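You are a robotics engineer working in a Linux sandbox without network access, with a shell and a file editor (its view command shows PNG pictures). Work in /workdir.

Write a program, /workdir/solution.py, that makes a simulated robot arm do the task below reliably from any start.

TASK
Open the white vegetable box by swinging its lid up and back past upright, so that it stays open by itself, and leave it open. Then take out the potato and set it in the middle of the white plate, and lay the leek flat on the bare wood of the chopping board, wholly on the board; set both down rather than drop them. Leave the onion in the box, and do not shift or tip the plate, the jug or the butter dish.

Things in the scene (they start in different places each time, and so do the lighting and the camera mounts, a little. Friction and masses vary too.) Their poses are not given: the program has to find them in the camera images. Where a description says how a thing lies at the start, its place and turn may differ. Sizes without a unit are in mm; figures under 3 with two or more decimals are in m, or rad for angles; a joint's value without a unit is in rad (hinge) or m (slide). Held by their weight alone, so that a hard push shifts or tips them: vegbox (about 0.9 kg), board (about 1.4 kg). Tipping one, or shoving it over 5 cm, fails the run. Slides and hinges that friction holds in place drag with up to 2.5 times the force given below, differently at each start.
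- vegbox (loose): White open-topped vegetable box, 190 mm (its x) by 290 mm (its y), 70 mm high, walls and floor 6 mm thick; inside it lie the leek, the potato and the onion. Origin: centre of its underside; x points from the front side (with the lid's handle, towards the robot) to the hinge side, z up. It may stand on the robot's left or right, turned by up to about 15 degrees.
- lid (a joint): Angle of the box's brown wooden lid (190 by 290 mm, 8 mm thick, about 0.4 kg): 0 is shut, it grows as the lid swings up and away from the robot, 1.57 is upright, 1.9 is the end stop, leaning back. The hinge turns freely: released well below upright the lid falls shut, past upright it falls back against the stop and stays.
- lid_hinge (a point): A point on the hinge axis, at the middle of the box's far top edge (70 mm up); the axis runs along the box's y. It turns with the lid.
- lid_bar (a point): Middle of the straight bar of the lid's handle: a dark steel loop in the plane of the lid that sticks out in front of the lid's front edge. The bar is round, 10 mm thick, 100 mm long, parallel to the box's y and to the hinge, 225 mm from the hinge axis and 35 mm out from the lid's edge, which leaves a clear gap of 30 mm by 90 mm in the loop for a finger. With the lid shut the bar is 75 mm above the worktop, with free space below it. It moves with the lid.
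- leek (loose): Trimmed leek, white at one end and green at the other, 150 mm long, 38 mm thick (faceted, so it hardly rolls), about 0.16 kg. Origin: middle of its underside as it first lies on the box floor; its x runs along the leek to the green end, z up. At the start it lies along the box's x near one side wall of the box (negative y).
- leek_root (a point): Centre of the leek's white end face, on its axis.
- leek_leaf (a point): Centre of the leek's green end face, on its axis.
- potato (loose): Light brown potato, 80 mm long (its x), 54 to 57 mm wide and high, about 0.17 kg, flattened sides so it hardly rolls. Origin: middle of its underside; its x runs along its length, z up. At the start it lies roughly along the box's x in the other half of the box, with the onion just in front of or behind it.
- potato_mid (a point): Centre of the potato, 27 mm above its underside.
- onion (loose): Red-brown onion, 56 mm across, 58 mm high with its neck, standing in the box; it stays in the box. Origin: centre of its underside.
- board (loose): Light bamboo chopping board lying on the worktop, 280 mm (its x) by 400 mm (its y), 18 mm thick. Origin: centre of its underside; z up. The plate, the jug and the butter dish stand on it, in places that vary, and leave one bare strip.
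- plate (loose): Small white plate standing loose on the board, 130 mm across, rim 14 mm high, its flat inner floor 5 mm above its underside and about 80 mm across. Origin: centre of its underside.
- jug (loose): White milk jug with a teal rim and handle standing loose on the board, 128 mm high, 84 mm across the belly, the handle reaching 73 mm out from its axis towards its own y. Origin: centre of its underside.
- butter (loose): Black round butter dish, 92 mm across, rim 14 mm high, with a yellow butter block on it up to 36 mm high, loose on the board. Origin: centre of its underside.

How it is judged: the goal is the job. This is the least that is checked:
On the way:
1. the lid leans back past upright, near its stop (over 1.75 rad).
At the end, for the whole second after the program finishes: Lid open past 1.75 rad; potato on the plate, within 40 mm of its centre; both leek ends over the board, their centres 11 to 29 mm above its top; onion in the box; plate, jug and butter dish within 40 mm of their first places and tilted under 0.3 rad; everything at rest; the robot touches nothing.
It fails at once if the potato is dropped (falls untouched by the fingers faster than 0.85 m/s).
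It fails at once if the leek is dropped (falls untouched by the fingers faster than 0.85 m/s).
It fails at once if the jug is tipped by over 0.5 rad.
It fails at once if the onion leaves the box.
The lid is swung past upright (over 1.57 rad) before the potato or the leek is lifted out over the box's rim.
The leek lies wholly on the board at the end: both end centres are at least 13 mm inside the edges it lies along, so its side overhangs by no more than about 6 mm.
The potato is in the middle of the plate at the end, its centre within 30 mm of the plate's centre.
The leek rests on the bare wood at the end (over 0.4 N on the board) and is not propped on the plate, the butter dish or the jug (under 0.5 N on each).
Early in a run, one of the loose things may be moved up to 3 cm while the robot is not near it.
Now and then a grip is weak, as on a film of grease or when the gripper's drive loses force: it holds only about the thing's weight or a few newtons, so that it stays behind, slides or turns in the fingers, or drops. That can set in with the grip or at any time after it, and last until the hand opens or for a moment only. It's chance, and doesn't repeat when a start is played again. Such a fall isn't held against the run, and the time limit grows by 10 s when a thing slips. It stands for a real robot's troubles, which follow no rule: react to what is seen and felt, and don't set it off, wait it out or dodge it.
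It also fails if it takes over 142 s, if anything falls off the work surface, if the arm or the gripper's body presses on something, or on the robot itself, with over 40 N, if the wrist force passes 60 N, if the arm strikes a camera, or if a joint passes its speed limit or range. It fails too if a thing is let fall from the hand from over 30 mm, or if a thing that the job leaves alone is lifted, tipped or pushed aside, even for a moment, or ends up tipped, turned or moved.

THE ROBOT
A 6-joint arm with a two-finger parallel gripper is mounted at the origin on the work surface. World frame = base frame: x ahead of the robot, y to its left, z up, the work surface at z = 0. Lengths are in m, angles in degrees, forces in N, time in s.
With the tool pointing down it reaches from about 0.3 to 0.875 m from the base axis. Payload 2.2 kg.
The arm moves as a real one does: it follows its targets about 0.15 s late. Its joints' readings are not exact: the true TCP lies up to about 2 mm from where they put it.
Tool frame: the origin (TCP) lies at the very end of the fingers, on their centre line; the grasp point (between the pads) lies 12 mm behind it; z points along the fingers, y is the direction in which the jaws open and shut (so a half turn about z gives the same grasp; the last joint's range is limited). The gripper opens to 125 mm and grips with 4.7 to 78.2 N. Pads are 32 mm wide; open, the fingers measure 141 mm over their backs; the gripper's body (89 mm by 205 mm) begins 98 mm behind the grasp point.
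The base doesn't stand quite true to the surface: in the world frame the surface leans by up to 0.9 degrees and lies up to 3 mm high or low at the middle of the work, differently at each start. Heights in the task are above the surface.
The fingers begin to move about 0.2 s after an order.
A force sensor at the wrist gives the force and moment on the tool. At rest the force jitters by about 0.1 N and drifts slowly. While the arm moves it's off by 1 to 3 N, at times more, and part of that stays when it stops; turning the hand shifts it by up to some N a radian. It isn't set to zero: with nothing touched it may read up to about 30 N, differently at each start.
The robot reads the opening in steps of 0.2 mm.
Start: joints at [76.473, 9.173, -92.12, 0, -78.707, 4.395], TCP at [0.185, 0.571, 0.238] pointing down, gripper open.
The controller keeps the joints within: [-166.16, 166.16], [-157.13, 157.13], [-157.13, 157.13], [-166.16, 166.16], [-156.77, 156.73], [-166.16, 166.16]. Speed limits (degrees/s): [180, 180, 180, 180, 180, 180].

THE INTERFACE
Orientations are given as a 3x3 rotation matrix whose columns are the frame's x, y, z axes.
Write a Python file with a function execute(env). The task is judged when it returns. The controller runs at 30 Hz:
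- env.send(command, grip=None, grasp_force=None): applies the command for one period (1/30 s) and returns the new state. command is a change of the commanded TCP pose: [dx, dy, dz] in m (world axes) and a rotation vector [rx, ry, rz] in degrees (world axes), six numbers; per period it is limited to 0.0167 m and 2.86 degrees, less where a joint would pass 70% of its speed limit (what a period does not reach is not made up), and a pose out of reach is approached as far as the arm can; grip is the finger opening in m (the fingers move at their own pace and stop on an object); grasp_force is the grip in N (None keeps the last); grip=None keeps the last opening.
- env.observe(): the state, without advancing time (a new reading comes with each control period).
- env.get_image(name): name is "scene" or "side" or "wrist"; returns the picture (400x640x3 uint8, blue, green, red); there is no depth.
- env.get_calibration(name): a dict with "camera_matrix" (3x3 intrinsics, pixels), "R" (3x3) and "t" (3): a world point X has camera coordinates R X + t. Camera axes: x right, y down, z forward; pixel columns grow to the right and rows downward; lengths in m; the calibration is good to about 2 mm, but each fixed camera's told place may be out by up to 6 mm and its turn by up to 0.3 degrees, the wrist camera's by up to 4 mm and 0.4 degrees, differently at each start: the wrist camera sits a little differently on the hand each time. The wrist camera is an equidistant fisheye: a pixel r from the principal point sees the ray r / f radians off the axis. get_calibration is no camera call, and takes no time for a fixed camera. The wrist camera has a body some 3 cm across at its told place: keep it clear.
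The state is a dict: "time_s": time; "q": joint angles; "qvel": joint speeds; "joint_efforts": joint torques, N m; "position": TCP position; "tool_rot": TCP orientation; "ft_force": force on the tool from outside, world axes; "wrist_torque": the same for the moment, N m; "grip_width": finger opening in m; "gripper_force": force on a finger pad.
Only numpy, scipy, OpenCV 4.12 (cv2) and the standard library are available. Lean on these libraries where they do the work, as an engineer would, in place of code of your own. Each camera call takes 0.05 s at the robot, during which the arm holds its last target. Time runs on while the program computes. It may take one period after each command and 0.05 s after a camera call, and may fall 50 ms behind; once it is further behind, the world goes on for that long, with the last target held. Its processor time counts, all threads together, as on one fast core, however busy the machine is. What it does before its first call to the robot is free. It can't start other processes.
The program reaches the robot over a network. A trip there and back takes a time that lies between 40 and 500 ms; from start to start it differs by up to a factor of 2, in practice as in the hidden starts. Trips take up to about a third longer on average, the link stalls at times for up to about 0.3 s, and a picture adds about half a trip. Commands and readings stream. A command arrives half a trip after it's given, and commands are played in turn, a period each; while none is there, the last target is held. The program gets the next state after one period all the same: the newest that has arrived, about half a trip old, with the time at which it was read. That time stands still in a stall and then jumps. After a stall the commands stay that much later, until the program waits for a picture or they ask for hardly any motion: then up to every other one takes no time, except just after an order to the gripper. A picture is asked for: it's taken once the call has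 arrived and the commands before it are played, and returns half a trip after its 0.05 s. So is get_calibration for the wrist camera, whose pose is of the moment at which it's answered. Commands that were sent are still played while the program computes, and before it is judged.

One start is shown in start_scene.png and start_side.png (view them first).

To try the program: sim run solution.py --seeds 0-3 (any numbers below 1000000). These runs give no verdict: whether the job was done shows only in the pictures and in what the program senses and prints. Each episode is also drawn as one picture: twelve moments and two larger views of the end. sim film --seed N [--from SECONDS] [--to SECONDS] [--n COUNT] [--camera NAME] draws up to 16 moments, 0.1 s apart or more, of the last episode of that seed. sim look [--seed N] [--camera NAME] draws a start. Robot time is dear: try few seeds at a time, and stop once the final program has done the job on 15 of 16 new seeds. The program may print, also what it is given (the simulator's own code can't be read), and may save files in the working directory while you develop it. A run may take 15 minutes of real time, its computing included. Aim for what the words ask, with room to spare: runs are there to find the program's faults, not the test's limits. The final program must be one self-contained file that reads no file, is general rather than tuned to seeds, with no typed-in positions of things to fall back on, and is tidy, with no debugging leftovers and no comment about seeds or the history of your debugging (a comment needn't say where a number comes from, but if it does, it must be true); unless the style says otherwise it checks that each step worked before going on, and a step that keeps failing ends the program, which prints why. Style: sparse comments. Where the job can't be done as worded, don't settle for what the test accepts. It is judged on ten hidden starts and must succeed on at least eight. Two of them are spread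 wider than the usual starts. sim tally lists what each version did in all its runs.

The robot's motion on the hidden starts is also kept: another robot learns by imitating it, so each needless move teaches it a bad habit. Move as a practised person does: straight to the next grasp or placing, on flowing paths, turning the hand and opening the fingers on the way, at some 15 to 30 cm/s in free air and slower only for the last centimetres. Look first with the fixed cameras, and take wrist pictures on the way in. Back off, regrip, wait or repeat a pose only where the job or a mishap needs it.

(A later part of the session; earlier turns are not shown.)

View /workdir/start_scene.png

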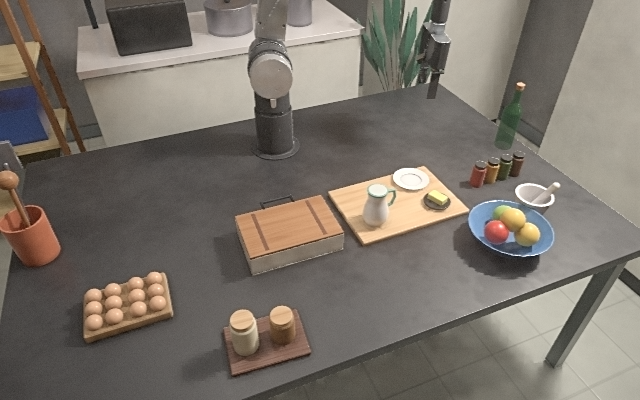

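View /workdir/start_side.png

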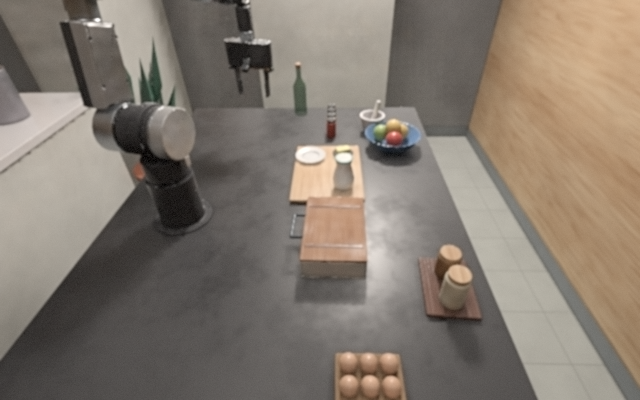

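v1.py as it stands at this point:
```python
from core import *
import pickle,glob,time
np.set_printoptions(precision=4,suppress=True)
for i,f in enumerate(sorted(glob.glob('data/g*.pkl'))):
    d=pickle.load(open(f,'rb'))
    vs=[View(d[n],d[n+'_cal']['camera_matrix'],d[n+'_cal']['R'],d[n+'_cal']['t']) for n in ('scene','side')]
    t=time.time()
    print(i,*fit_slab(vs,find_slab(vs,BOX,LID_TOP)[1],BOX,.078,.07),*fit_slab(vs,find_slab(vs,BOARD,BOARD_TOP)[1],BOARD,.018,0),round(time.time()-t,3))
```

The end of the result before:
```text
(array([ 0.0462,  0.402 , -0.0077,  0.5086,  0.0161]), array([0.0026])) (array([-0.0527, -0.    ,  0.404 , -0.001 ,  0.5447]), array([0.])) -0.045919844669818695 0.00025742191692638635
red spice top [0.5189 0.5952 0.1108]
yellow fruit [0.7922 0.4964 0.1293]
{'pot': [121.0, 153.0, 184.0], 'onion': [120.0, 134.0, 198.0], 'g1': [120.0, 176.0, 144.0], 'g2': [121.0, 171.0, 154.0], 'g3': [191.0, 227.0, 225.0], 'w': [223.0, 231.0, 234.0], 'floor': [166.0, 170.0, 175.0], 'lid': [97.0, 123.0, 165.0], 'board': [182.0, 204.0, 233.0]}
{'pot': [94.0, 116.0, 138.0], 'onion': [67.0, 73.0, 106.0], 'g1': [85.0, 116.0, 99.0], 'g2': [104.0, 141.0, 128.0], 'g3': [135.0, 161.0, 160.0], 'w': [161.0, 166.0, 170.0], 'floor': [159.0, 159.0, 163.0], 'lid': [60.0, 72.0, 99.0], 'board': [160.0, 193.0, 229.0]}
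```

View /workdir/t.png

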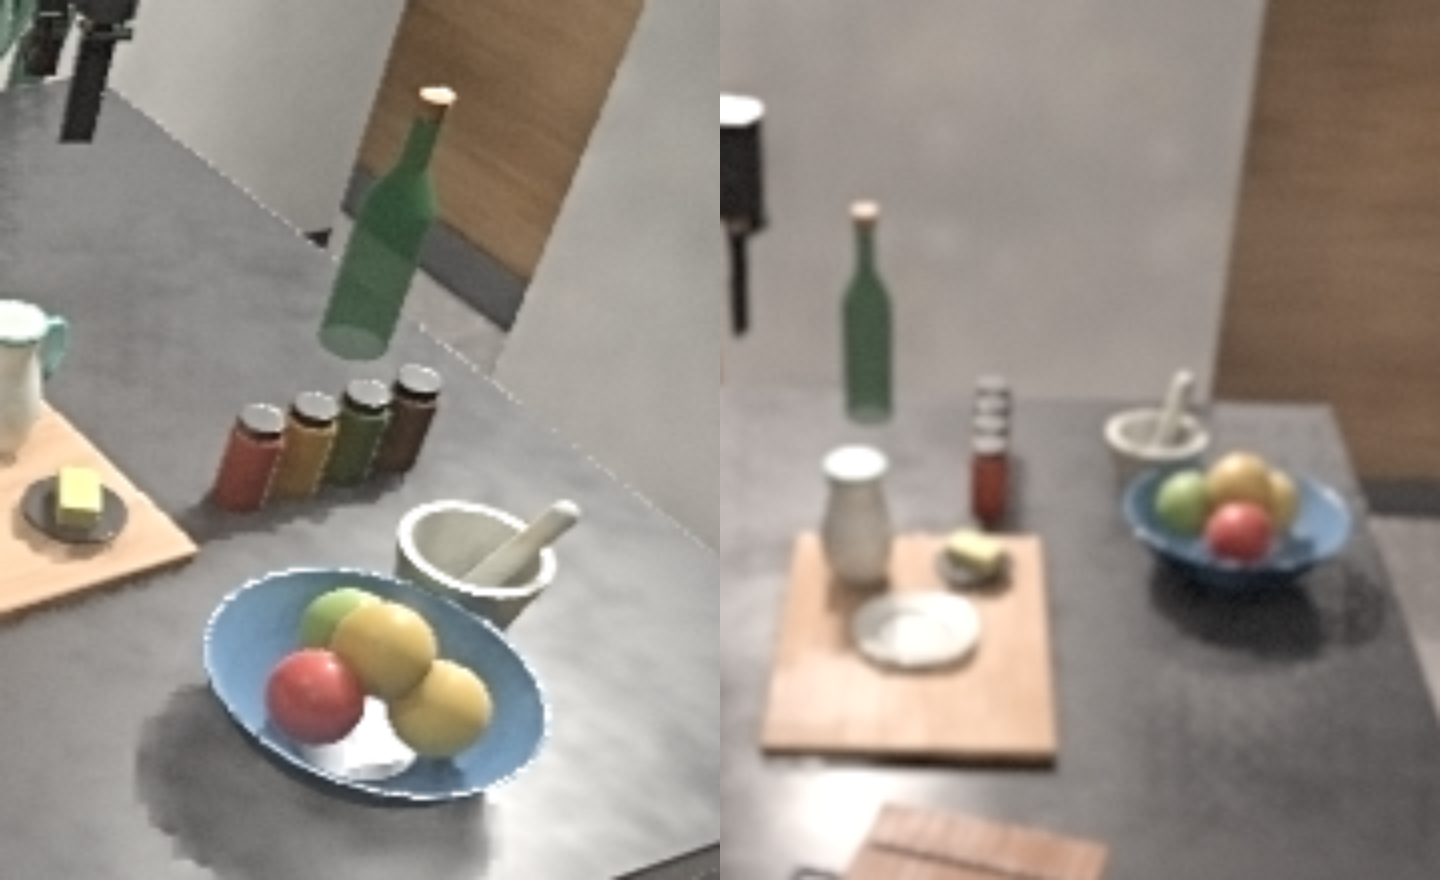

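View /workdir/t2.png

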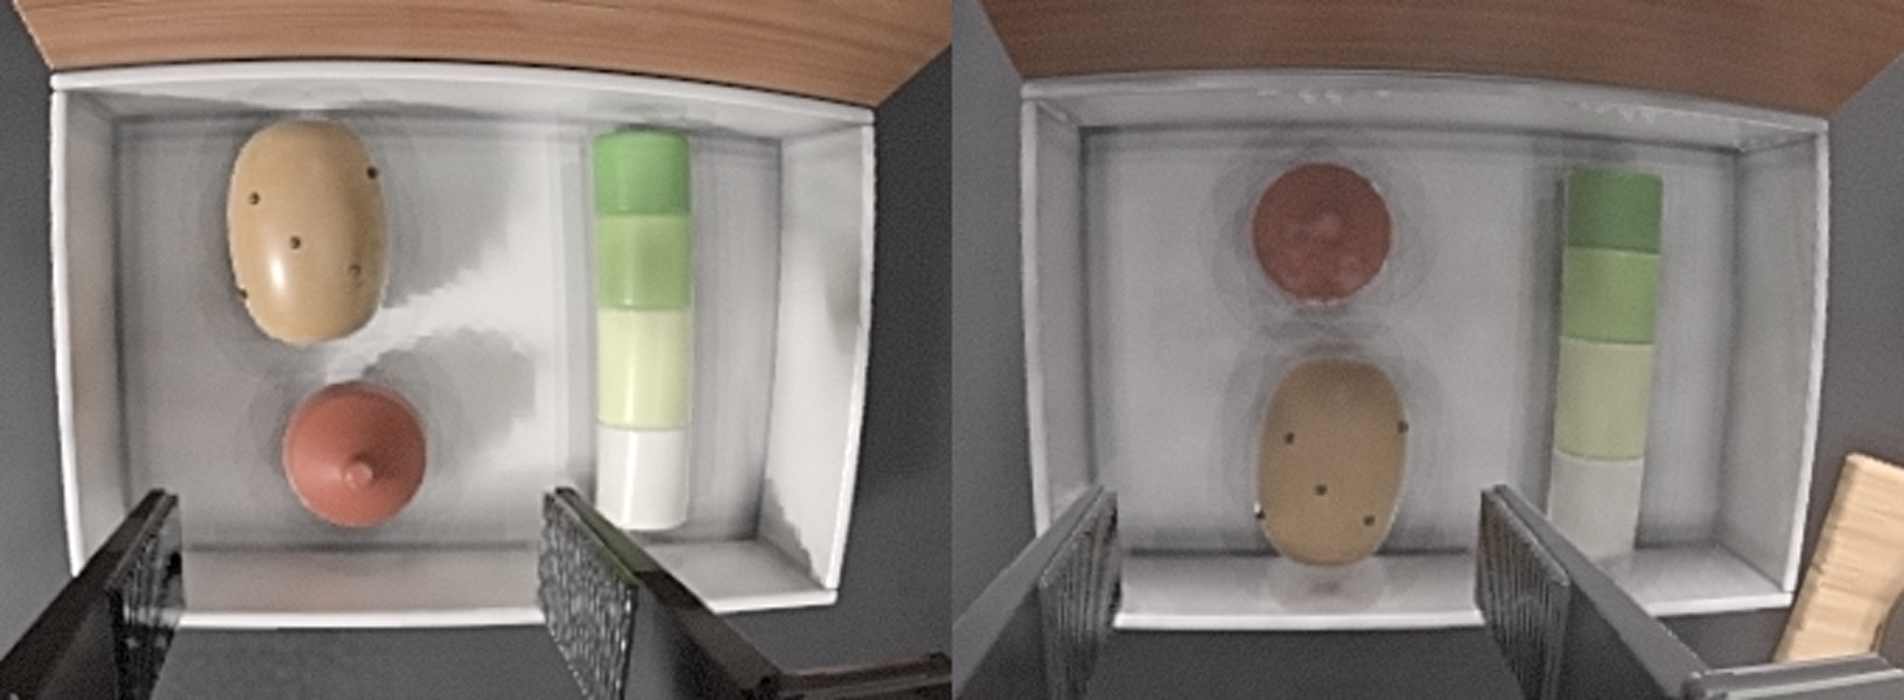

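```bash
cd /workdir; cat > solution.py <<'E'
"""Open the vegetable box, put the potato on the plate and the leek on the chopping board.

A thing's pose is (x, y, z, yaw) of its underside; the hand's is (x, y, z, yaw, pitch, roll).
"""
from collections import deque, namedtuple
from itertools import product

import cv2
import numpy as np
from scipy.interpolate import BSpline
from scipy.optimize import least_squares
from scipy.spatial.transform import Rotation

cv2.setNumThreads(1)

RATE = 30
SPEED, ACCEL, TURN_RADIUS = 0.27, 0.7, 0.23
REACH, SHOULDER_DROP, WRIST_LENGTH = 0.92, 0.053, 0.4
WRIST_OFFSET, WRIST_LIMIT = 0.046, np.radians(158)
DOWN = np.diag([1.0, -1.0, -1.0])
LOOK_HEIGHT = 0.21
TRIES = 4

BOX, BOX_FLOOR, BOX_RIM, LID_TOP = np.array([0.095, 0.145]), 0.006, 0.070, 0.078
LID_STOP, LID_RELEASE = 1.9, 1.86
BAR_OPENING, BAR_DEPTH, BAR_GRIP = 0.036, 0.016, 7.0
BOARD, BOARD_TOP = np.array([0.14, 0.20]), 0.018
PLATE_RADIUS, PLATE_FLOOR, BUTTER_RADIUS, DISH_RIM = 0.065, 0.005, 0.046, 0.014
JUG_RIM_RADIUS, JUG_RIM = 0.033, 0.125
JUG_HANDLE = np.array([[0.048, 0, 0.112], [0.064, 0, 0.11], [0.068, 0, 0.095], [0.067, 0, 0.08], [0.056, 0, 0.064]])
ONION_RADIUS = 0.028
GRIP = 16.0

Vegetable = namedtuple("Vegetable", "name half tip_height")
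POTATO = Vegetable("potato", np.array([0.040, 0.028]), 0.016)
LEEK = Vegetable("leek", np.array([0.075, 0.019]), 0.009)
Load = namedtuple("Load", "veg offset half width")


class Mishap(Exception):
    """A step went wrong in a way that another try may mend."""


class GiveUp(Exception):
    """The job cannot be finished."""


# ---------------------------------------------------------------- geometry

def rot_z(angle):
    c, s = np.cos(angle), np.sin(angle)
    return np.array([[c, -s, 0], [s, c, 0], [0, 0, 1]])


def to_world(pose, points):
    return np.asarray(points, float) @ rot_z(pose[3]).T + pose[:3]


def to_local(pose, points):
    return (points[..., :3] - pose[:3]) @ rot_z(pose[3])


def inset(pose, half, points):
    """How far points lie inside a rectangle."""
    return (half - np.abs(to_local(pose, points)[..., :2])).min(-1)


def distance(a, b):
    return np.linalg.norm(a[..., :2] - b[..., :2], axis=-1)


def hand_rotation(poses):
    return Rotation.from_euler("ZYX", poses[..., 3:]).as_matrix()


def hand_pose(point, yaw):
    return np.array([*point[:3], yaw, 0, 0])


def wrist_angle(poses):
    radius = np.hypot(poses[..., 0], poses[..., 1])
    return np.arctan2(poses[..., 1], poses[..., 0]) + WRIST_OFFSET / radius - poses[..., 3]


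def overreach(poses):
    return np.linalg.norm(poses[..., :3] + [0, 0, SHOULDER_DROP], axis=-1) - REACH


def on_lid(angle, along, across=0.0, above=0.005):
    """Box coordinates of a point that lies `along` from the hinge on the lid."""
    c, s = np.cos(angle), np.sin(angle)
    return np.stack(np.broadcast_arrays(BOX[0] - along * c + above * s, across,
                                        BOX_RIM + along * s + above * c), -1)


def ring(radius, z, count):
    a = np.linspace(0, 2 * np.pi, count, endpoint=False)
    return np.stack([radius * np.cos(a), radius * np.sin(a), np.full(count, z)], -1)


def outline(half, z, step):
    """Points on a rectangle, and the outward normal at each."""
    points, normals = [], []
    for side in range(4):
        normal, tangent = rot_z(side * np.pi / 2).T[:2]
        length = half[1 - side % 2]
        s = np.arange(-length + step / 2, length, step)[:, None]
        points.append(normal * half[side % 2] + tangent * s + [0, 0, z])
        normals.append(np.tile(normal, (len(s), 1)))
    return np.vstack(points), np.vstack(normals)


def spheres(pose, centres, radius):
    centres = to_world(pose, centres).reshape(-1, 3)
    return np.column_stack([centres, np.full(len(centres), radius)])


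def clearance(poses, prisms, obstacles):
    """Least gap between spheres and upright prisms (x, y, half x, half y, bottom) carried by the hand."""
    R = hand_rotation(poses).astype(np.float32)
    local = (obstacles[None, :, :3] - poses[:, None, :3]).astype(np.float32) @ R
    x, y, z = (np.ascontiguousarray(local[..., i]) for i in range(3))
    gap = np.full(len(poses), np.inf)
    for cx, cy, hx, hy, bottom in np.float32(prisms):
        a, b, c = np.abs(x - cx) - hx, np.abs(y - cy) - hy, bottom - z
        outside = np.sqrt(np.maximum(a, 0) ** 2 + np.maximum(b, 0) ** 2 + np.maximum(c, 0) ** 2)
        inside = np.minimum(np.maximum(np.maximum(a, b), c), 0)
        gap = np.minimum(gap, (outside + inside - np.float32(obstacles[:, 3])).min(1))
    return gap


# ---------------------------------------------------------------- vision

class View:
    """A picture with its camera; the fourth channel is 1 where the scene is not hidden by the hand."""

    def __init__(self, image, camera_matrix, R, t, fisheye=False):
        self.pixels = np.dstack([image, np.ones(image.shape[:2], np.uint8)]).astype(np.float32)
        self.K, self.R, self.t, self.fisheye = camera_matrix, R, t, fisheye
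        self.eye = -R.T @ t

    def project(self, points):
        c = points @ self.R.T + self.t
        r = np.hypot(c[..., 0], c[..., 1]) + 1e-9
        scale = np.arctan2(r, c[..., 2]) / r if self.fisheye else 1 / c[..., 2]
        return c[..., :2] * scale[..., None] * np.diag(self.K)[:2] + self.K[:2, 2]

    def sample(self, uv):
        return cv2.remap(self.pixels, uv.astype(np.float32), None, cv2.INTER_LINEAR)

    def colours(self, points):
        sampled = self.sample(self.project(points))
        return Colours(sampled[..., :3], sampled[..., 3] > 0.99)

    def hide(self, points):
        hull = cv2.convexHull(np.int32(self.project(points)))
        mask = cv2.fillConvexPoly(np.zeros(self.pixels.shape[:2], np.uint8), hull, 1)
        self.pixels[..., 3][cv2.dilate(mask, np.ones((9, 9), np.uint8)) > 0] = 0


class Colours:
    def __init__(self, bgr, seen):
        self.bgr, self.seen = bgr, seen
        b, g, r = cv2.split(np.ascontiguousarray(bgr))
        level = (b + g + r) / 3 + 20
        self.red = r
        self.warmth = (r - b) / level
        self.hue = (g - b) / np.maximum(r - b, 4)
        self.g_over_r, self.g_over_b = (g - r) / level, (g - b) / level


def ramp(x, zero, one):
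    return np.clip((x - zero) / (one - zero), 0, 1)


def mean_over(region):
    return region / region.sum()


def contrast(depth, inner, outer):
    """Kernel for the mean just inside an outline less the mean just outside it."""
    return mean_over((depth >= 0) & (depth < inner)) - mean_over((depth < 0) & (depth > -outer))


def teal(c):
    return ramp(np.minimum(c.g_over_r, c.g_over_r - 2 * c.g_over_b + 0.15), 0.02, 0.1) * ramp(c.g_over_b, -0.06, -0.02) \
        * ramp(c.warmth, 0, -0.04)


class Pattern:
    """How a thing looks from above: evidence layers from the colours, and a kernel for each layer."""
    radius = height = 0.0

    def score(self, responses):
        return sum(responses)


class Slab(Pattern):
    def __init__(self, half, height):
        self.half, self.height, self.radius = half, height, np.hypot(*half) + 0.02

    def layers(self, c):
        return [ramp(c.warmth, 0.04, 0.26) - 0.5]

    def kernels(self, x, y, yaw):
        return [contrast(np.minimum(self.half[0] - np.abs(x), self.half[1] - np.abs(y)), 0.02, 0.02)]


class Plate(Pattern):
    radius, height = 0.08, DISH_RIM

    def layers(self, c):
        wood = np.percentile(c.warmth, 75)
        return [ramp(c.warmth, 0.8 * wood, 0.4 * wood + 0.02) * ramp(c.red, 70, 110) - 0.5]

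    def kernels(self, x, y, yaw):
        depth = PLATE_RADIUS - np.hypot(x, y)
        return [(contrast(depth, 0.008, 0.008) + contrast(depth, 0.025, 0.014)) / 2]


class Butter(Pattern):
    radius, height = 0.06, DISH_RIM

    def layers(self, c):
        wood = np.percentile(c.red, 80)
        yellow = ramp(c.g_over_b, 0.1, 0.2) * ramp(c.hue, 0.65, 0.8)
        return [ramp(c.red, 0.85 * wood, 0.5 * wood) - 0.5, yellow]

    def kernels(self, x, y, yaw):
        depth = BUTTER_RADIUS - np.hypot(x, y)
        return [0.7 * contrast(depth, 0.01, 0.01), 0.7 * mean_over(depth > 0.008)]


class Jug(Pattern):
    radius, height = 0.05, JUG_RIM

    def layers(self, c):
        return [teal(c)]

    def kernels(self, x, y, yaw):
        r = np.hypot(x, y) - JUG_RIM_RADIUS
        return [mean_over(np.exp(-(r / 0.004) ** 2)) - 0.5 * mean_over(r < -0.012)]


class Onion(Pattern):
    radius, height = 0.04, 0.026

    def layers(self, c):
        return [ramp(c.warmth, 0.1, 0.22) * ramp(c.hue, 0.4, 0.28) - 0.5]

    def kernels(self, x, y, yaw):
        return [contrast(ONION_RADIUS - np.hypot(x, y), 0.02, 0.01)]


class Leek(Pattern):
    """Two green lengths, then a pale yellow-green one; the white end is not used."""
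    radius, height = 0.092, LEEK.half[1]

    def layers(self, c):
        tinted = ramp(c.g_over_b, 0.04, 0.1) * ramp(c.g_over_r, -0.05, -0.015)
        return [tinted - 0.5, tinted * ramp(c.g_over_r, 0.02, 0.06) - 0.5]

    def kernels(self, x, y, yaw):
        depth = np.minimum(LEEK.half[1] - np.abs(y), LEEK.half[0] - x)
        return [contrast(np.minimum(depth, x - start), 0.02, 0.01) / 2 for start in (-0.036, 0.009)]


class Potato(Pattern):
    """Its colour is close to the board's, so its outline has to be there too."""
    radius, height = 0.065, 0.027

    def __init__(self, slant):
        self.slant = slant

    def layers(self, c):
        skin = ramp(c.warmth, 0.12, 0.22) * ramp(c.hue, 0.3, 0.4) * ramp(c.hue, 0.75, 0.62)
        shade = cv2.GaussianBlur(np.log(c.bgr + 20), (0, 0), 0.8)
        gx, gy = (cv2.Sobel(shade, -1, *order) / 8 for order in ((0, 1), (1, 0)))
        energy = (gx * gx + gy * gy).sum(-1) + 0.03 ** 2
        return [skin, (gx * gx - gy * gy).sum(-1) / energy, (2 * gx * gy).sum(-1) / energy]

    def kernels(self, x, y, yaw):
        slant = rot_z(-yaw)[:2, :2] @ self.slant
        shape = np.linalg.inv(np.diag(POTATO.half ** 2) + np.outer(slant, slant) * self.height ** 2)
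        nx, ny = shape[0, 0] * x + shape[0, 1] * y, shape[1, 0] * x + shape[1, 1] * y
        size, normal = np.sqrt(nx * x + ny * y), np.arctan2(ny, nx) + yaw
        edge = mean_over(np.exp(-((size - 1.02) / 0.07) ** 2))
        inner = mean_over(size < 0.9)
        return [1.25 * inner - 0.25 * mean_over((size > 1.1) & (size < 1.35)) * 1.0, edge * np.cos(2 * normal), edge * np.sin(2 * normal)]

    def score(self, responses):
        return ramp(responses[0], 0.3, 1.1) * (responses[1] + responses[2])


def match(views, pattern, guess, span, step, yaws=(0.0,), allowed=None):
    """Best pose of a pattern near `guess` in (view, weight) pairs warped to its height, and its score."""
    margin, cells = int(pattern.radius / step), int(span / step)
    axis = np.arange(-margin - cells, margin + cells + 1) * step
    grid = np.stack(np.meshgrid(axis, axis, [pattern.height], indexing="ij"), -1)[:, :, 0] + guess[:3]
    layers = 0
    for view, weight in views:
        c = view.colours(grid)
        layers = layers + weight * np.array(pattern.layers(c)) * c.seen
    centres = grid[margin:-margin, margin:-margin]
    barred = 0 if allowed is None else 10 * ~allowed(centres)
    offsets = (grid - guess[:3])[cells:-cells, cells:-cells]
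    best = None, -np.inf
    for yaw in yaws:
        local = offsets @ rot_z(yaw)
        kernels = pattern.kernels(local[..., 0], local[..., 1], yaw)
        score = pattern.score([cv2.matchTemplate(np.float32(layer), np.float32(kernel), cv2.TM_CCORR)
                               for layer, kernel in zip(layers, kernels)]) - barred
        at = np.unravel_index(score.argmax(), score.shape)
        if score[at] > best[1]:
            best = np.array([*centres[at][:2], guess[2], yaw]), score[at]
    return best


def fit_rectangle(view, pose, half, top, bottom, channel_weights, reaches=(5, 2.5)):
    """Refine a slab's pose from the edges where the weighted colour falls off outwards."""
    start = pose
    points, normals = outline(half, top, 0.008)
    facing = ((to_local(pose, view.eye) - points) * normals).sum(1) > 0
    points[facing, 2] = bottom
    tangents = np.cross([0, 0, 1], normals)
    for reach in reaches:
        uv = view.project(to_world(pose, points))
        along = view.project(to_world(pose, points + 1e-3 * tangents)) - uv
        along /= np.linalg.norm(along, axis=1, keepdims=True)
        across = along[:, ::-1] * [-1, 1]
        s = np.arange(-reach - 1, reach + 1.1, 0.5)
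        lines = uv[:, None] + s[:, None] * across[:, None]
        profile = sum(view.sample(lines + k * along[:, None]) for k in (-2, -1, 0, 1, 2)) / 5
        value = profile[..., :3] @ np.float32(channel_weights)
        fall = value[:, :-4] - value[:, 4:]
        peak = fall.argmax(1)[:, None]
        weight = np.maximum(fall - 0.6 * fall.max(1, keepdims=True), 0) * (np.abs(np.arange(fall.shape[1]) - peak) < 5)
        good = (fall.max(1) > 8) & (profile[..., 3].min(1) > 0.99)
        if good.sum() < 25:
            return start
        edge = uv[good] + (weight[good] @ s[2:-2] / weight[good].sum(1))[:, None] * across[good]

        def residuals(p):
            miss = ((view.project(to_world(p, points[good])) - edge) * across[good]).sum(1)
            return np.r_[miss, (p - start) / [0.02, 0.02, 0.008, 0.2]]

        pose = least_squares(residuals, pose, loss="cauchy", f_scale=0.7, x_scale=[1, 1, 1, 5], max_nfev=20).x
    return pose


class Scene:
    """Where everything was last seen."""
    WOOD, WHITE = (-1, 0, 1), (1, 0, 0)

    def __init__(self, fixed_views):
        self.views = [(view, 0.25) for view in fixed_views]
        self.lid_angle = 0.0
        self.onion = None
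        self.vegetables = {}
        self.box = self.find_slab("box", Slab(BOX, LID_TOP))
        self.board = self.find_slab("chopping board", Slab(BOARD, BOARD_TOP))
        self.find_tableware()

    def find_slab(self, name, pattern):
        pose, score = match(self.views, pattern, np.array([0.5, 0, 0]), 0.5, 0.007, np.radians(np.arange(-35, 36, 5)))
        if score < 0.08:
            raise GiveUp(f"the {name} is not to be seen")
        return pose

    def track_slab(self, view, pose, half, top, bottom):
        yaws = pose[3] + np.radians(np.arange(-12, 13, 2))
        found, score = match([(view, 1)], Slab(half, top), pose, 0.05, 0.004, yaws)
        return fit_rectangle(view, found, half, top, bottom, self.WOOD, (8, 4, 2.5)) if score > 0.25 else None

    def update_box(self, view):
        """Find the box and whether its lid is shut."""
        floor = np.stack(np.meshgrid(np.linspace(-0.06, 0.06, 9), np.linspace(-0.11, 0.11, 15), [BOX_RIM]), -1)[:, :, 0]
        c = view.colours(to_world(self.box, floor))
        if self.lid_angle == 0 or np.mean(c.warmth[c.seen] > 0.12) > 0.7:
            self.lid_angle = 0.0
            box = self.track_slab(view, self.box, BOX, LID_TOP, BOX_RIM)
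            if box is None:
                raise Mishap("the lid is not where it was seen")
            self.box = box
        else:
            self.box = fit_rectangle(view, self.box, BOX, BOX_RIM, 0.0, self.WHITE, (10, 5, 2.5))

    def update_onion(self, view):
        floor = self.box + [0, 0, BOX_FLOOR, 0]
        onion, score = match([(view, 1)], Onion(), floor, 0.14, 0.003, allowed=lambda p: inset(self.box, BOX, p) > 0.025)
        if score > 0.3:
            self.onion = onion

    def update_board(self, view):
        board = self.track_slab(view, self.board, BOARD, BOARD_TOP, 0.0)
        if board is not None:
            self.board = board
        self.views.append((view, 1.0))
        self.find_tableware()

    def find_tableware(self):
        top = self.board + [0, 0, BOARD_TOP, 0]
        placed = []

        def find(name, pattern, radius):
            def free(p):
                return np.all([inset(top, BOARD, p) > radius - 0.025]
                              + [distance(p, other) > radius + r - 0.015 for other, r in placed], 0)

            pose, score = match(self.views, pattern, top, 0.2, 0.005, allowed=free)
            pose, score = match(self.views, pattern, pose, 0.01, 0.002)
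            if score < 0.04:
                raise GiveUp(f"the {name} is not to be seen")
            placed.append((pose, radius))
            return pose

        self.jug = find("jug", Jug(), 0.042)
        self.plate = find("plate", Plate(), PLATE_RADIUS)
        self.butter = find("butter dish", Butter(), BUTTER_RADIUS)
        yaws = np.radians(np.arange(0, 360, 5))
        handles = np.array([to_world([*self.jug[:3], yaw], JUG_HANDLE) for yaw in yaws])
        votes = sum(weight * (teal(c) * c.seen).sum(1) for c, weight in ((v.colours(handles), w) for v, w in self.views))
        self.jug[3] = yaws[(votes + np.roll(votes, 1) + np.roll(votes, -1)).argmax()]

    def ground(self, point):
        """Height of whatever a thing lying at `point` rests on."""
        if inset(self.box, BOX, point) > 0:
            return self.box[2] + BOX_FLOOR
        if distance(point, self.plate) < PLATE_RADIUS - 0.01:
            return self.plate[2] + PLATE_FLOOR
        if inset(self.board, BOARD, point) > 0:
            return self.board[2] + BOARD_TOP
        return (self.box[2] + self.board[2]) / 2

    def find_vegetable(self, view, veg, guess, span, allowed=None):
        """Look for the potato or the leek near `guess`; remembers and returns its pose, or None."""
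        pose = guess.copy()
        yaws = np.radians(np.arange(0, 360 if veg is LEEK else 180, 15))
        for step in (0.003, 0.0015):
            pose[2] = self.ground(pose)
            sight = pose[:3] + [0, 0, veg.half[1]] - view.eye
            pattern = Leek() if veg is LEEK else Potato(sight[:2] / sight[2])
            pose, score = match([(view, 1)], pattern, pose, span, step, yaws, allowed)
            span, yaws = 0.012, pose[3] + np.radians(np.arange(-10, 11, 2))
        self.last_score = score
        if score < 0.3:
            return None
        self.vegetables[veg.name] = pose
        return pose

    def obstacles(self, without=()):
        along, across = np.meshgrid(np.linspace(0.04, 0.186, 9), np.linspace(-0.141, 0.141, 15))
        parts = {
            "box": spheres(self.box, outline(BOX - 0.003, BOX_RIM - 0.003, 0.012)[0], 0.003),
            "lid": spheres(self.box, on_lid(self.lid_angle, along, across), 0.005),
            "bar": spheres(self.box, on_lid(self.lid_angle, 0.225, np.linspace(-0.05, 0.05, 9)), 0.005),
            "plate": spheres(self.plate, ring(PLATE_RADIUS - 0.003, DISH_RIM - 0.003, 28), 0.003),
            "butter dish": spheres(self.butter, ring(BUTTER_RADIUS - 0.003, DISH_RIM - 0.003, 20), 0.003),
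            "butter": spheres(self.butter, [0, 0, 0.015], 0.036),
            "jug": spheres(self.jug, np.vstack([ring(JUG_RIM_RADIUS, JUG_RIM, 10), JUG_HANDLE]), 0.013),
            "jug belly": spheres(self.jug, [[0, 0, 0.04], [0, 0, 0.07]], 0.048),
        }
        if self.onion is not None:
            parts["onion"] = spheres(self.onion, [0, 0, 0.028], ONION_RADIUS + 0.002)
        for veg in (POTATO, LEEK):
            if veg.name in self.vegetables:
                length, radius = veg.half
                axis = np.linspace([radius - length, 0, radius], [length - radius, 0, radius], 7)
                parts[veg.name] = spheres(self.vegetables[veg.name], axis, radius)
        return np.vstack([part for name, part in parts.items() if name not in without])


# ---------------------------------------------------------------- motion

def path_lengths(path):
    steps = np.diff(path, axis=0) * [1, 1, 1, TURN_RADIUS, TURN_RADIUS, TURN_RADIUS]
    return np.maximum(np.linalg.norm(steps[:, :3], axis=1), np.linalg.norm(steps[:, 3:], axis=1)) + 1e-9


def spline(controls, count):
    degree = min(3, len(controls) - 1)
    knots = np.r_[[0] * degree, np.linspace(0, 1, len(controls) - degree + 1), [1] * degree]
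    return BSpline(knots, np.array(controls), degree)(np.linspace(0, 1, count))


def timed(path, speed, gentle_start, gentle_end):
    """One pose per period along a path, within the speed and acceleration limits."""
    ds = path_lengths(path)
    s = np.r_[0, np.cumsum(ds)]
    heading = np.diff(path[:, :3], axis=0) / ds[:, None]
    bend = np.r_[0, np.linalg.norm(np.diff(heading, axis=0), axis=1) / ds[1:], 0]
    v = np.minimum(speed, np.sqrt(1.5 * ACCEL / (bend + 1e-6)))
    if gentle_start:
        v = np.minimum(v, 0.05 + 5 * s)
    if gentle_end:
        v = np.minimum(v, 0.025 + 4 * (s[-1] - s))
    v[[0, -1]] = 0
    v = np.sqrt((v[None] ** 2 + 2 * ACCEL * np.abs(s[None] - s[:, None])).min(1))
    t = np.r_[0, np.cumsum(2 * ds / (v[1:] + v[:-1]))]
    window = np.hanning(7)[1:-1]
    ticks = np.arange(-3, np.ceil(t[-1] * RATE) + 5) / RATE
    return np.stack([np.convolve(np.interp(ticks, t, column), window / window.sum(), "valid") for column in path.T], 1)


class Arm:
    def __init__(self, env):
        self.env = env
        calibration = env.get_calibration("wrist")
        self.state = env.observe()
        R, p = self.state["tool_rot"], self.state["position"]
        self.lens = calibration["camera_matrix"]
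        self.mount_R, self.mount_t = calibration["R"] @ R, calibration["R"] @ p + calibration["t"]
        self.target = hand_pose(p, np.arctan2(R[1, 0], R[0, 0]))
        self.opening, self.grip = self.state["grip_width"], GRIP
        self.load = None
        self.held_width = None
        self.rest_force = self.state["ft_force"]
        self.history = deque(maxlen=60)

    def prisms(self, opening=None, load=None):
        """The fingers, the gripper's body, the wrist camera and what is held."""
        finger = (opening or self.held_width or self.opening) / 2 + 0.005
        cx, cy, cz = DOWN @ -self.mount_R.T @ self.mount_t
        prisms = [(0, finger, 0.016, 0.005, 0), (0, -finger, 0.016, 0.005, 0),
                  (0, 0, 0.045, 0.103, 0.105), (cx, cy, 0.019, 0.019, cz - 0.019)]
        if load:
            prisms.append((*load.offset[:2], *load.half, load.offset[2]))
        return prisms

    def send(self, pose):
        turn = Rotation.from_matrix(hand_rotation(pose) @ hand_rotation(self.target).T).as_rotvec(degrees=True)
        self.state = self.env.send([*(pose - self.target)[:3], *turn], grip=self.opening, grasp_force=self.grip)
        self.target = pose.copy()
        self.history.append(self.state)

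    def hold(self, seconds):
        for _ in range(round(seconds * RATE)):
            self.send(self.target)

    def trouble(self):
        if self.held_width and self.state["grip_width"] < 0.7 * self.held_width:
            return "it slipped out of the fingers"
        if np.linalg.norm(self.state["ft_force"] - self.rest_force) > 32:
            return "the hand met something"
        return None

    def follow(self, path, speed=SPEED, gentle_start=False, gentle_end=False):
        poses = timed(path, speed, gentle_start, gentle_end)
        already = self.trouble()
        for i, pose in enumerate(poses):
            self.send(pose)
            trouble = self.trouble()
            if trouble and trouble != already:
                self.trouble_at = self.state["position"]
                for k in np.cumsum(np.linspace(0.85, 0, 7)):
                    self.send(np.array([np.interp(i + k, range(len(poses)), column) for column in poses.T]))
                raise Mishap(trouble)
            already = trouble

    def look(self):
        """A wrist picture at rest, with the hand and its load masked out."""
        self.hold(0.23)
        image = self.env.get_image("wrist")
        self.state = self.env.observe()
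        for _ in range(RATE):
            if np.abs(self.state["qvel"]).max() < 2:
                break
            self.send(self.target)
        R, p = self.state["tool_rot"], self.state["position"]
        angles = Rotation.from_matrix(R @ DOWN).as_euler("ZYX")
        angles[0] += 2 * np.pi * np.round((self.target[3] - angles[0]) / (2 * np.pi))
        self.target = np.r_[p, angles]
        self.rest_force = self.state["ft_force"]
        return self.wrist_view(image)

    def wrist_view(self, image):
        R, p = self.state["tool_rot"], self.state["position"]
        view = View(image, self.lens, self.mount_R @ R.T, self.mount_t - self.mount_R @ R.T @ p, fisheye=True)
        left, right, body, _, *load = self.prisms(self.state["grip_width"], self.load)
        for (cx, cy, hx, hy, bottom), top in [(left, 0.11), (right, 0.11), (body, 0.17)] + [(part, 0.04) for part in load]:
            corners = np.array(list(product((cx - hx, cx + hx), (cy - hy, cy + hy), (bottom, top))))
            view.hide(corners @ (R @ DOWN).T + p)
        return view

    def close(self, grip, narrowest, widest):
        self.opening, self.grip = 0.0, grip
        widths = deque(maxlen=3)
        for _ in range(3 * RATE):
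            before = self.state["time_s"]
            self.send(self.target)
            if self.state["time_s"] > before:
                widths.append(self.state["grip_width"])
            stopped = len(widths) == 3 and np.ptp(widths) < 0.0005
            if stopped and (widths[-1] < narrowest or self.state["gripper_force"] > 2):
                break
        if not narrowest <= self.state["grip_width"] <= widest:
            self.trouble_at = self.state["position"]
            raise Mishap(f"the fingers closed to {1000 * self.state['grip_width']:.0f} mm")
        self.held_width = self.state["grip_width"]

    def open(self, opening, ease=0.0):
        self.opening, self.held_width, self.load = opening, None, None
        start = self.target
        for k in range(11):
            self.send(start + [0, 0, ease * min(1, (k + 1) / 5), 0, 0, 0])

    def touch_down(self):
        """Creep down until the load is felt to rest; returns how far the target is below the hand."""
        z = self.target[2]
        free = [s["ft_force"][2] for s in self.history if s["position"][2] > z + 0.02]
        free = np.median(free[-15:]) if free else self.rest_force[2]
        for tick in range(5 * RATE):
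            recent = list(self.history)[-4:]
            pressed = np.median([s["ft_force"][2] for s in recent]) - free > 2.5
            arrived = self.state["position"][2] < z + 0.005 or tick > RATE
            if pressed and arrived:
                return np.clip(self.state["position"][2] - self.target[2], 0, 0.004)
            if self.trouble() and not pressed:
                self.trouble_at = self.state["position"]
                raise Mishap(self.trouble())
            self.send(self.target - [0, 0, 0 if pressed else 0.005 / RATE, 0, 0, 0])
        raise GiveUp("nothing was felt under the load")


# ---------------------------------------------------------------- the job

class Job:
    def __init__(self, env):
        views = []
        for name in ("scene", "side"):
            calibration = env.get_calibration(name)
            views.append(View(env.get_image(name), calibration["camera_matrix"], calibration["R"], calibration["t"]))
        self.scene = Scene(views)
        self.arm = Arm(env)

    def plan(self, goal, rise, descend):
        """The shortest clear curve to `goal`, leaving and arriving upright where asked."""
        start = self.arm.target
        prisms, obstacles = self.arm.prisms(load=self.arm.load), self.scene.obstacles()
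        end_gaps = clearance(np.array([start, goal]), prisms, obstacles)
        up, options = np.eye(6)[2], []
        for lift, inward in product((0, 0.04, 0.08, 0.13, 0.19), (0, 0.06, 0.13)):
            lead = [start + up * h * (0.05 + lift) for h in (0.6, 1)] if rise else []
            tail = [goal + up * h * (0.07 + lift) for h in (1, 0.6)] if descend else []
            middle = ((lead[-1] if rise else start + up * lift) + (tail[0] if descend else goal + up * lift)) / 2
            middle[:2] *= np.clip(np.hypot(*middle[:2]) - inward, 0.36, None) / np.hypot(*middle[:2])
            controls = [start, *lead, middle, *tail, goal] if distance(start, goal) > 0.1 else [start, *lead, *tail, goal]
            path = spline(controls, 36)
            options.append((path_lengths(path).sum(), path, controls))
        best = np.inf, None
        for length, path, controls in sorted(options, key=lambda option: option[0]):
            if length > best[0]:
                break
            wanted = np.min([np.full(len(path), 0.03)] + [gap - 0.002 + 0.3 * distance(path, end)
                                                           for gap, end in zip(end_gaps, (start, goal))], 0)
            shortfall = max(0, (wanted - clearance(path, prisms, obstacles)).max(), overreach(path).max())
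            best = min(best, (length + 30 * shortfall, controls), key=lambda option: option[0])
        return spline(best[1], 150)

    def move(self, goal, rise=False, descend=False):
        rise = rise or self.arm.target[2] < 0.15
        self.arm.follow(self.plan(goal, rise, descend), gentle_start=rise and self.arm.load is not None, gentle_end=descend)

    def look_from(self, point, yaw, rise=False):
        pose = hand_pose(point, yaw)
        if self.arm.load:
            pose[4:] = self.arm.target[4:]
        self.move(pose, rise)
        return self.arm.look()

    def look_into_box(self, rise=False):
        box = self.scene.box
        view = self.look_from(to_world(box, [-0.025, 0.04, LOOK_HEIGHT]), box[3], rise)
        self.scene.update_box(view)
        return view

    def swing_lid(self):
        arm, box = self.arm, self.scene.box
        angles = np.linspace(0, LID_RELEASE, 100)
        arc = np.array([hand_pose(p, box[3] + np.pi / 2) for p in to_world(box, on_lid(angles, 0.225))])
        lean = max(0, overreach(arc[-1]) + 0.01) / WRIST_LENGTH
        arc[:, 5] = -lean * ramp(angles, 0, LID_RELEASE)
        arc[:, :3] -= BAR_DEPTH * hand_rotation(arc)[:, :, 2]
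        self.move(arc[0], descend=True)
        arm.close(BAR_GRIP, 0.006, 0.014)
        self.scene.lid_angle = LID_STOP
        arm.follow(arc, speed=0.2, gentle_end=True)
        arm.open(BAR_OPENING)

    def open_box(self):
        """Returns a picture into the open box."""
        arm, scene = self.arm, self.scene
        arm.opening = BAR_OPENING
        for _ in range(TRIES):
            try:
                if scene.lid_angle == 0 or arm.held_width:
                    arm.opening, arm.held_width = BAR_OPENING, None
                    view = self.look_from(to_world(scene.box, [-0.13, 0, LOOK_HEIGHT]), scene.box[3] + np.pi / 2)
                    scene.update_box(view)
                if scene.lid_angle == 0:
                    self.swing_lid()
                view = self.look_into_box(rise=True)
                if scene.lid_angle > 0:
                    return view
                raise Mishap("the lid fell shut")
            except Mishap as mishap:
                print(f"lid: {mishap}")
                arm.opening = BAR_OPENING
        raise GiveUp("the lid would not stay open")

    def cheapest(self, poses, gaps, enough, costs=0):
        """Index of the pose with the most room, up to `enough`, and the least turning and travel."""
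        costs = costs - np.minimum(gaps, enough) + 0.004 * np.abs(poses[:, 3] - self.arm.target[3]) \
            + 0.01 * distance(poses, self.arm.target) + (np.abs(wrist_angle(poses)) > WRIST_LIMIT)
        return costs.argmin(), costs.min()

    def plan_grasp(self, veg):
        thing, obstacles = self.scene.vegetables[veg.name], self.scene.obstacles(without=[veg.name])
        obstacles = obstacles[distance(obstacles, thing) < 0.17]
        if not len(obstacles):
            obstacles = self.scene.obstacles(without=[veg.name])
        shifts = (0, -0.008, 0.008) + ((-0.02, 0.02) if veg is LEEK else ())
        best = np.inf, None
        for crosswise, room in product((0, 1) if veg is POTATO else (0,), (0.015, 0.009, 0.005)):
            half = veg.half[::-1] if crosswise else veg.half
            choices = np.array(list(product(np.pi * (np.arange(-2, 3) + crosswise / 2), shifts, (0, -0.06, -0.12, -0.2, 0.12))))
            poses = np.array([[*to_world(thing + [0, 0, 0, turn], [shift, 0, veg.tip_height]), thing[3] + turn, pitch, 0]
                              for turn, shift, pitch in choices])
            opening = 2 * (half[1] + room)
            gaps = clearance(poses, self.arm.prisms(opening), obstacles)
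            costs = 0.5 * np.abs(choices[:, 1]) + 0.02 * np.abs(choices[:, 2]) + 0.012 * crosswise - 0.9 * room
            i, cost = self.cheapest(poses, gaps, 0.016, costs)
            if cost < best[0]:
                load = Load(veg, np.array([-choices[i, 1], 0, -veg.tip_height]), half, 2 * half[1])
                best = cost, (poses[i], opening, load)
            if gaps[i] >= 0.016:
                break
        return best[1]

    def pick(self, veg):
        pose, self.arm.opening, load = self.plan_grasp(veg)
        self.move(pose, descend=True)
        self.arm.close(GRIP, load.width - 0.012, load.width + 0.012)
        self.arm.load = load
        del self.scene.vegetables[veg.name]

    def placing_poses(self, spots):
        """Hand poses that put the load down at each of the given poses."""
        poses = np.column_stack([spots, np.tile(self.arm.target[4:], (len(spots), 1))])
        poses[:, :3] -= Rotation.from_euler("z", spots[:, 3]).apply(self.arm.load.offset)
        return poses

    def release_opening(self):
        return self.arm.held_width + 0.022

    def plan_potato(self):
        plate = self.scene.plate
        spots = np.array([[*plate[:2], plate[2] + PLATE_FLOOR, yaw] for yaw in self.arm.target[3] + np.radians(np.arange(-120, 121, 10))])
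        poses = self.placing_poses(spots)
        gaps = clearance(poses, self.arm.prisms(self.release_opening(), self.arm.load), self.scene.obstacles(without=["plate"]))
        i, _ = self.cheapest(poses, gaps, 0.025)
        return spots[i], poses[i]

    def leek_margin(self, spots):
        """How far the leek would lie inside the board's edges."""
        turn = spots[..., 3] - self.scene.board[3]
        c, s = np.abs(np.cos(turn)), np.abs(np.sin(turn))
        extent = np.stack([LEEK.half[0] * c + LEEK.half[1] * s, LEEK.half[0] * s + LEEK.half[1] * c], -1)
        return inset(self.scene.board, BOARD - extent, spots)

    def plan_leek(self):
        board, obstacles = self.scene.board, self.scene.obstacles()
        obstacles = obstacles[inset(board, BOARD, obstacles) > -0.1]
        prisms = self.arm.prisms(self.release_opening(), self.arm.load)
        centre, span = np.array([0, 0, 0.0]), np.array([0.12, 0.18, np.pi])
        for counts in ((13, 19, 25), (7, 7, 5)):
            axes = [np.linspace(c - s, c + s, n) for c, s, n in zip(centre, span, counts)]
            local = np.stack(np.meshgrid(*axes), -1).reshape(-1, 3)
            spots = np.column_stack([to_world(board, local * [1, 1, 0] + [0, 0, BOARD_TOP]), board[3] + local[:, 2]])
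            margins = self.leek_margin(spots)
            apart = (distance(spots, self.scene.plate) > 0.08) & (distance(spots, self.scene.jug) > 0.065) \
                & (distance(spots, self.scene.butter) > 0.06)
            local, spots, margins = (a[(margins > 0) & apart] for a in (local, spots, margins))
            poses = self.placing_poses(spots)
            gaps = np.minimum(clearance(poses, prisms, obstacles), margins)
            i, _ = self.cheapest(poses, gaps, 0.025)
            centre, span = local[i], np.array([0.015, 0.015, 0.13])
        if gaps[i] < 0.002:
            raise GiveUp("there is no bare strip for the leek")
        return spots[i], poses[i]

    def put_down(self, spot, pose):
        veg = self.arm.load.veg
        self.move(pose + [0, 0, 0.001, 0, 0, 0], descend=True)
        self.arm.open(self.release_opening(), ease=self.arm.touch_down())
        self.scene.vegetables[veg.name] = spot

    def carry_potato(self):
        scene = self.scene
        spot, pose = self.plan_potato()
        board = scene.board
        towards_box = np.sign(to_local(board, scene.box)[1])
        x, y, _ = to_local(board, spot)
        point = to_world(board, [min(x, 0) - 0.04, np.clip(y + 0.09 * towards_box, -0.14, 0.14), LOOK_HEIGHT + 0.01])
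        scene.update_board(self.look_from(point, np.clip(pose[3], board[3] - 0.5, board[3] + 0.5)))
        self.put_down(*self.plan_potato())

    def in_place(self, veg):
        scene, pose = self.scene, self.scene.vegetables[veg.name]
        if veg is POTATO:
            return distance(pose, scene.plate) < 0.02
        gap = clearance(hand_pose(pose, pose[3])[None], [(0, 0, *LEEK.half, 0)], scene.obstacles(without=["leek"]))[0]
        return self.leek_margin(pose) > 0 and gap > 0

    def look_above(self, point):
        """Look at a place from the robot's side, where the hand does not hide it."""
        yaw = self.scene.box[3]
        spot = to_world([*point[:2], 0, yaw], [-0.05, 0, LOOK_HEIGHT + 0.03])
        if abs(to_local(self.scene.box, spot)[1]) < BOX[1] + 0.07 and to_local(self.scene.box, spot)[0] > 0.04:
            spot[2] = 0.33
        spot[:2] *= np.clip(np.hypot(*spot[:2]), 0.33, 0.82) / np.hypot(*spot[:2])
        return self.look_from(spot, yaw)

    def search(self, veg, places):
        """Find a vegetable that got away, and whatever it may have moved."""
        scene = self.scene
        scene.vegetables.pop(veg.name, None)
        self.arm.opening, self.arm.held_width, self.arm.load = 0.11, None, None
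        for place in places:
            view = self.look_above(place)
            pose = scene.find_vegetable(view, veg, np.r_[view.eye[:2], 0, 0], 0.22)
            if pose is not None and distance(pose, view.eye) > 0.13:
                view = self.look_above(pose)
                pose = scene.find_vegetable(view, veg, pose, 0.05)
            if pose is None:
                scene.vegetables.pop(veg.name, None)
                continue
            if inset(scene.box, BOX, pose) > -0.05:
                scene.update_box(view)
                scene.update_onion(view)
                other = LEEK if veg is POTATO else POTATO
                if inset(scene.box, BOX, scene.vegetables[other.name]) > 0:
                    scene.find_vegetable(view, other, scene.vegetables[other.name], 0.08)
            if inset(scene.board, BOARD, pose) > -0.05:
                scene.views = [(v, w / 4) for v, w in scene.views[-3:]]
                scene.update_board(view)
            return
        raise GiveUp(f"the {veg.name} is nowhere to be seen")

    def check_potato(self):
        """Look back at the plate on the way to the leek."""
        plate, leek = self.scene.plate, self.scene.vegetables["leek"]
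        board = self.scene.board
        x, y, _ = to_local(board, plate)
        point = to_world(board, [min(x, to_local(board, leek)[0]) - 0.02, y + 0.17 * np.sign(to_local(board, leek)[1] - y), LOOK_HEIGHT])
        point[0] = max(point[0], plate[0] - 0.13)
        view = self.look_from(point, self.scene.box[3])
        return self.scene.find_vegetable(view, POTATO, plate, 0.06)

    def check_leek(self):
        hand = self.arm.target
        view = self.look_from([*hand[:2], LOOK_HEIGHT - 0.04], hand[3])
        return self.scene.find_vegetable(view, LEEK, self.scene.vegetables["leek"], 0.06)

    def transfer(self, veg):
        for _ in range(TRIES):
            source = self.scene.vegetables[veg.name]
            try:
                self.pick(veg)
                if veg is POTATO:
                    self.carry_potato()
                else:
                    self.put_down(*self.plan_leek())
                self.arm.trouble_at = self.arm.target
                if (self.check_potato() if veg is POTATO else self.check_leek()) is None:
                    raise Mishap("it is not where it was set down")
            except Mishap as mishap:
                print(f"{veg.name}: {mishap}")
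                lost = self.arm.trouble_at[:2]
                self.search(veg, [lost, source[:2], lost - [0.15, 0], lost + [0.15, 0]])
            if self.in_place(veg):
                return
        raise GiveUp(f"the {veg.name} could not be put in its place")

    def run(self):
        scene = self.scene
        view = self.open_box()
        scene.update_onion(view)
        for veg in (POTATO, LEEK):
            if scene.find_vegetable(view, veg, scene.box, 0.13, lambda p: inset(scene.box, BOX, p) > 0.015) is None:
                raise GiveUp(f"the {veg.name} is not to be seen in the box")
        scene.views.append((view, 0.5))
        self.transfer(POTATO)
        self.transfer(LEEK)


def execute(env):
    try:
        Job(env).run()
        print("done: lid open, potato on the plate, leek on the board")
    except GiveUp as reason:
        print(f"stopped: {reason}")
E
cat > off1.py <<'E'
from solution import *
import pickle,glob,time
np.set_printoptions(precision=4,suppress=True,linewidth=200)
def draw(v,sc,im):
    im=cv2.resize(im,None,fx=2,fy=2,interpolation=cv2.INTER_CUBIC)
    def pts(P,col):
        for u in v.project(P.reshape(-1,3)): cv2.circle(im,tuple(np.int32(u*2+1).tolist()),1,col,-1)
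    pts(to_world(sc.box,outline(BOX,LID_TOP if sc.lid_angle==0 else BOX_RIM,.015)[0]),(0,0,255))
    pts(to_world(sc.board,outline(BOARD,BOARD_TOP,.015)[0]),(0,0,255))
    pts(to_world(sc.plate,ring(.065,.014,24)),(255,0,0));pts(to_world(sc.butter,ring(.046,.014,20)),(0,255,0))
    pts(to_world(sc.jug,np.vstack([ring(JUG_RIM_RADIUS,JUG_RIM,12),JUG_HANDLE])),(255,0,255))
    if sc.onion is not None: pts(to_world(sc.onion,ring(.028,.026,16)),(255,255,0))
    if 'potato' in sc.vegetables: pts(to_world(sc.vegetables['potato'],ring(1,.027,24)*[.04,.028,1]),(255,0,0))
    if 'leek' in sc.vegetables: pts(to_world(sc.vegetables['leek'],np.vstack([outline(LEEK.half,.019,.008)[0],[[-.036,0,.038],[.009,0,.038]]])),(255,0,0))
    m=cv2.resize(v.pixels[...,3],None,fx=2,fy=2)<.5; im[m]=im[m]//2+np.uint8([60,0,0])
    return im
def tile(ims,c,name):
    while len(ims)%c: ims.append(ims[0]*0)
    cv2.imwrite(name,np.vstack([np.hstack(ims[i:i+c]) for i in range(0,len(ims),c)]))
if __name__=='__main__':
  ims=[]
  for i,f in enumerate(sorted(glob.glob('data/g*.pkl'))):
    d=pickle.load(open(f,'rb'))
    vs=[View(d[n],**d[n+'_cal']) for n in ('scene','side')]
    t=time.time(); sc=Scene(vs); print(i,round(time.time()-t,3),sc.box,sc.board,to_local(sc.board,np.array([sc.jug,sc.plate,sc.butter]))[:,:2].ravel(),np.degrees(sc.jug[3]).round())
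    u=np.int32(vs[0].project(sc.board[:3])*2)
    ims.append(draw(vs[0],sc,d['scene'])[u[1]-150:u[1]+110,u[0]-180:u[0]+180])
  tile(ims,5,'t.png')
E
python3 off1.py
```

View /workdir/t.png

```text
0 0.081 [0.556  0.161  0.     0.1745] [ 0.423 -0.266  0.     0.   ] [-0.06   0.125 -0.032 -0.073  0.072  0.115] 75.0
1 0.064 [ 0.507  -0.21    0.     -0.2618] [0.458  0.294  0.     0.0873] [-0.0557  0.1434 -0.0189  0.0137  0.0479  0.1464] 115.0
2 0.061 [ 0.437  -0.329   0.     -0.1745] [ 0.521   0.322   0.     -0.0873] [ 0.1081 -0.0658 -0.0613  0.0127  0.0514  0.135 ] 135.0
3 0.063 [0.458 0.294 0.    0.   ] [ 0.57   -0.154   0.     -0.0873] [ 0.1032  0.1395 -0.0626  0.0849  0.0715 -0.1062] 130.0
4 0.062 [ 0.563   0.196   0.     -0.0873] [ 0.486  -0.259   0.     -0.0873] [-0.0731  0.1241  0.0705  0.1116  0.0637 -0.0968] 95.0
Traceback (most recent call last):
  File "/workdir/off1.py", line 25, in <module>
    t=time.time(); sc=Scene(vs); print(i,round(time.time()-t,3),sc.box,sc.board,to_local(sc.board,np.array([sc.jug,sc.plate,sc.butter]))[:,:2].ravel(),np.degrees(sc.jug[3]).round())
                      ~~~~~^^^^
  File "/workdir/solution.py", line 362, in __init__
    self.find_tableware()
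    ~~~~~~~~~~~~~~~~~~~^^
  File "/workdir/solution.py", line 417, in find_tableware
    self.jug = find("jug", Jug(), 0.042)
               ~~~~^^^^^^^^^^^^^^^^^^^^^
  File "/workdir/solution.py", line 413, in find
    raise GiveUp(f"the {name} is not to be seen")
solution.GiveUp: the jug is not to be seen
```

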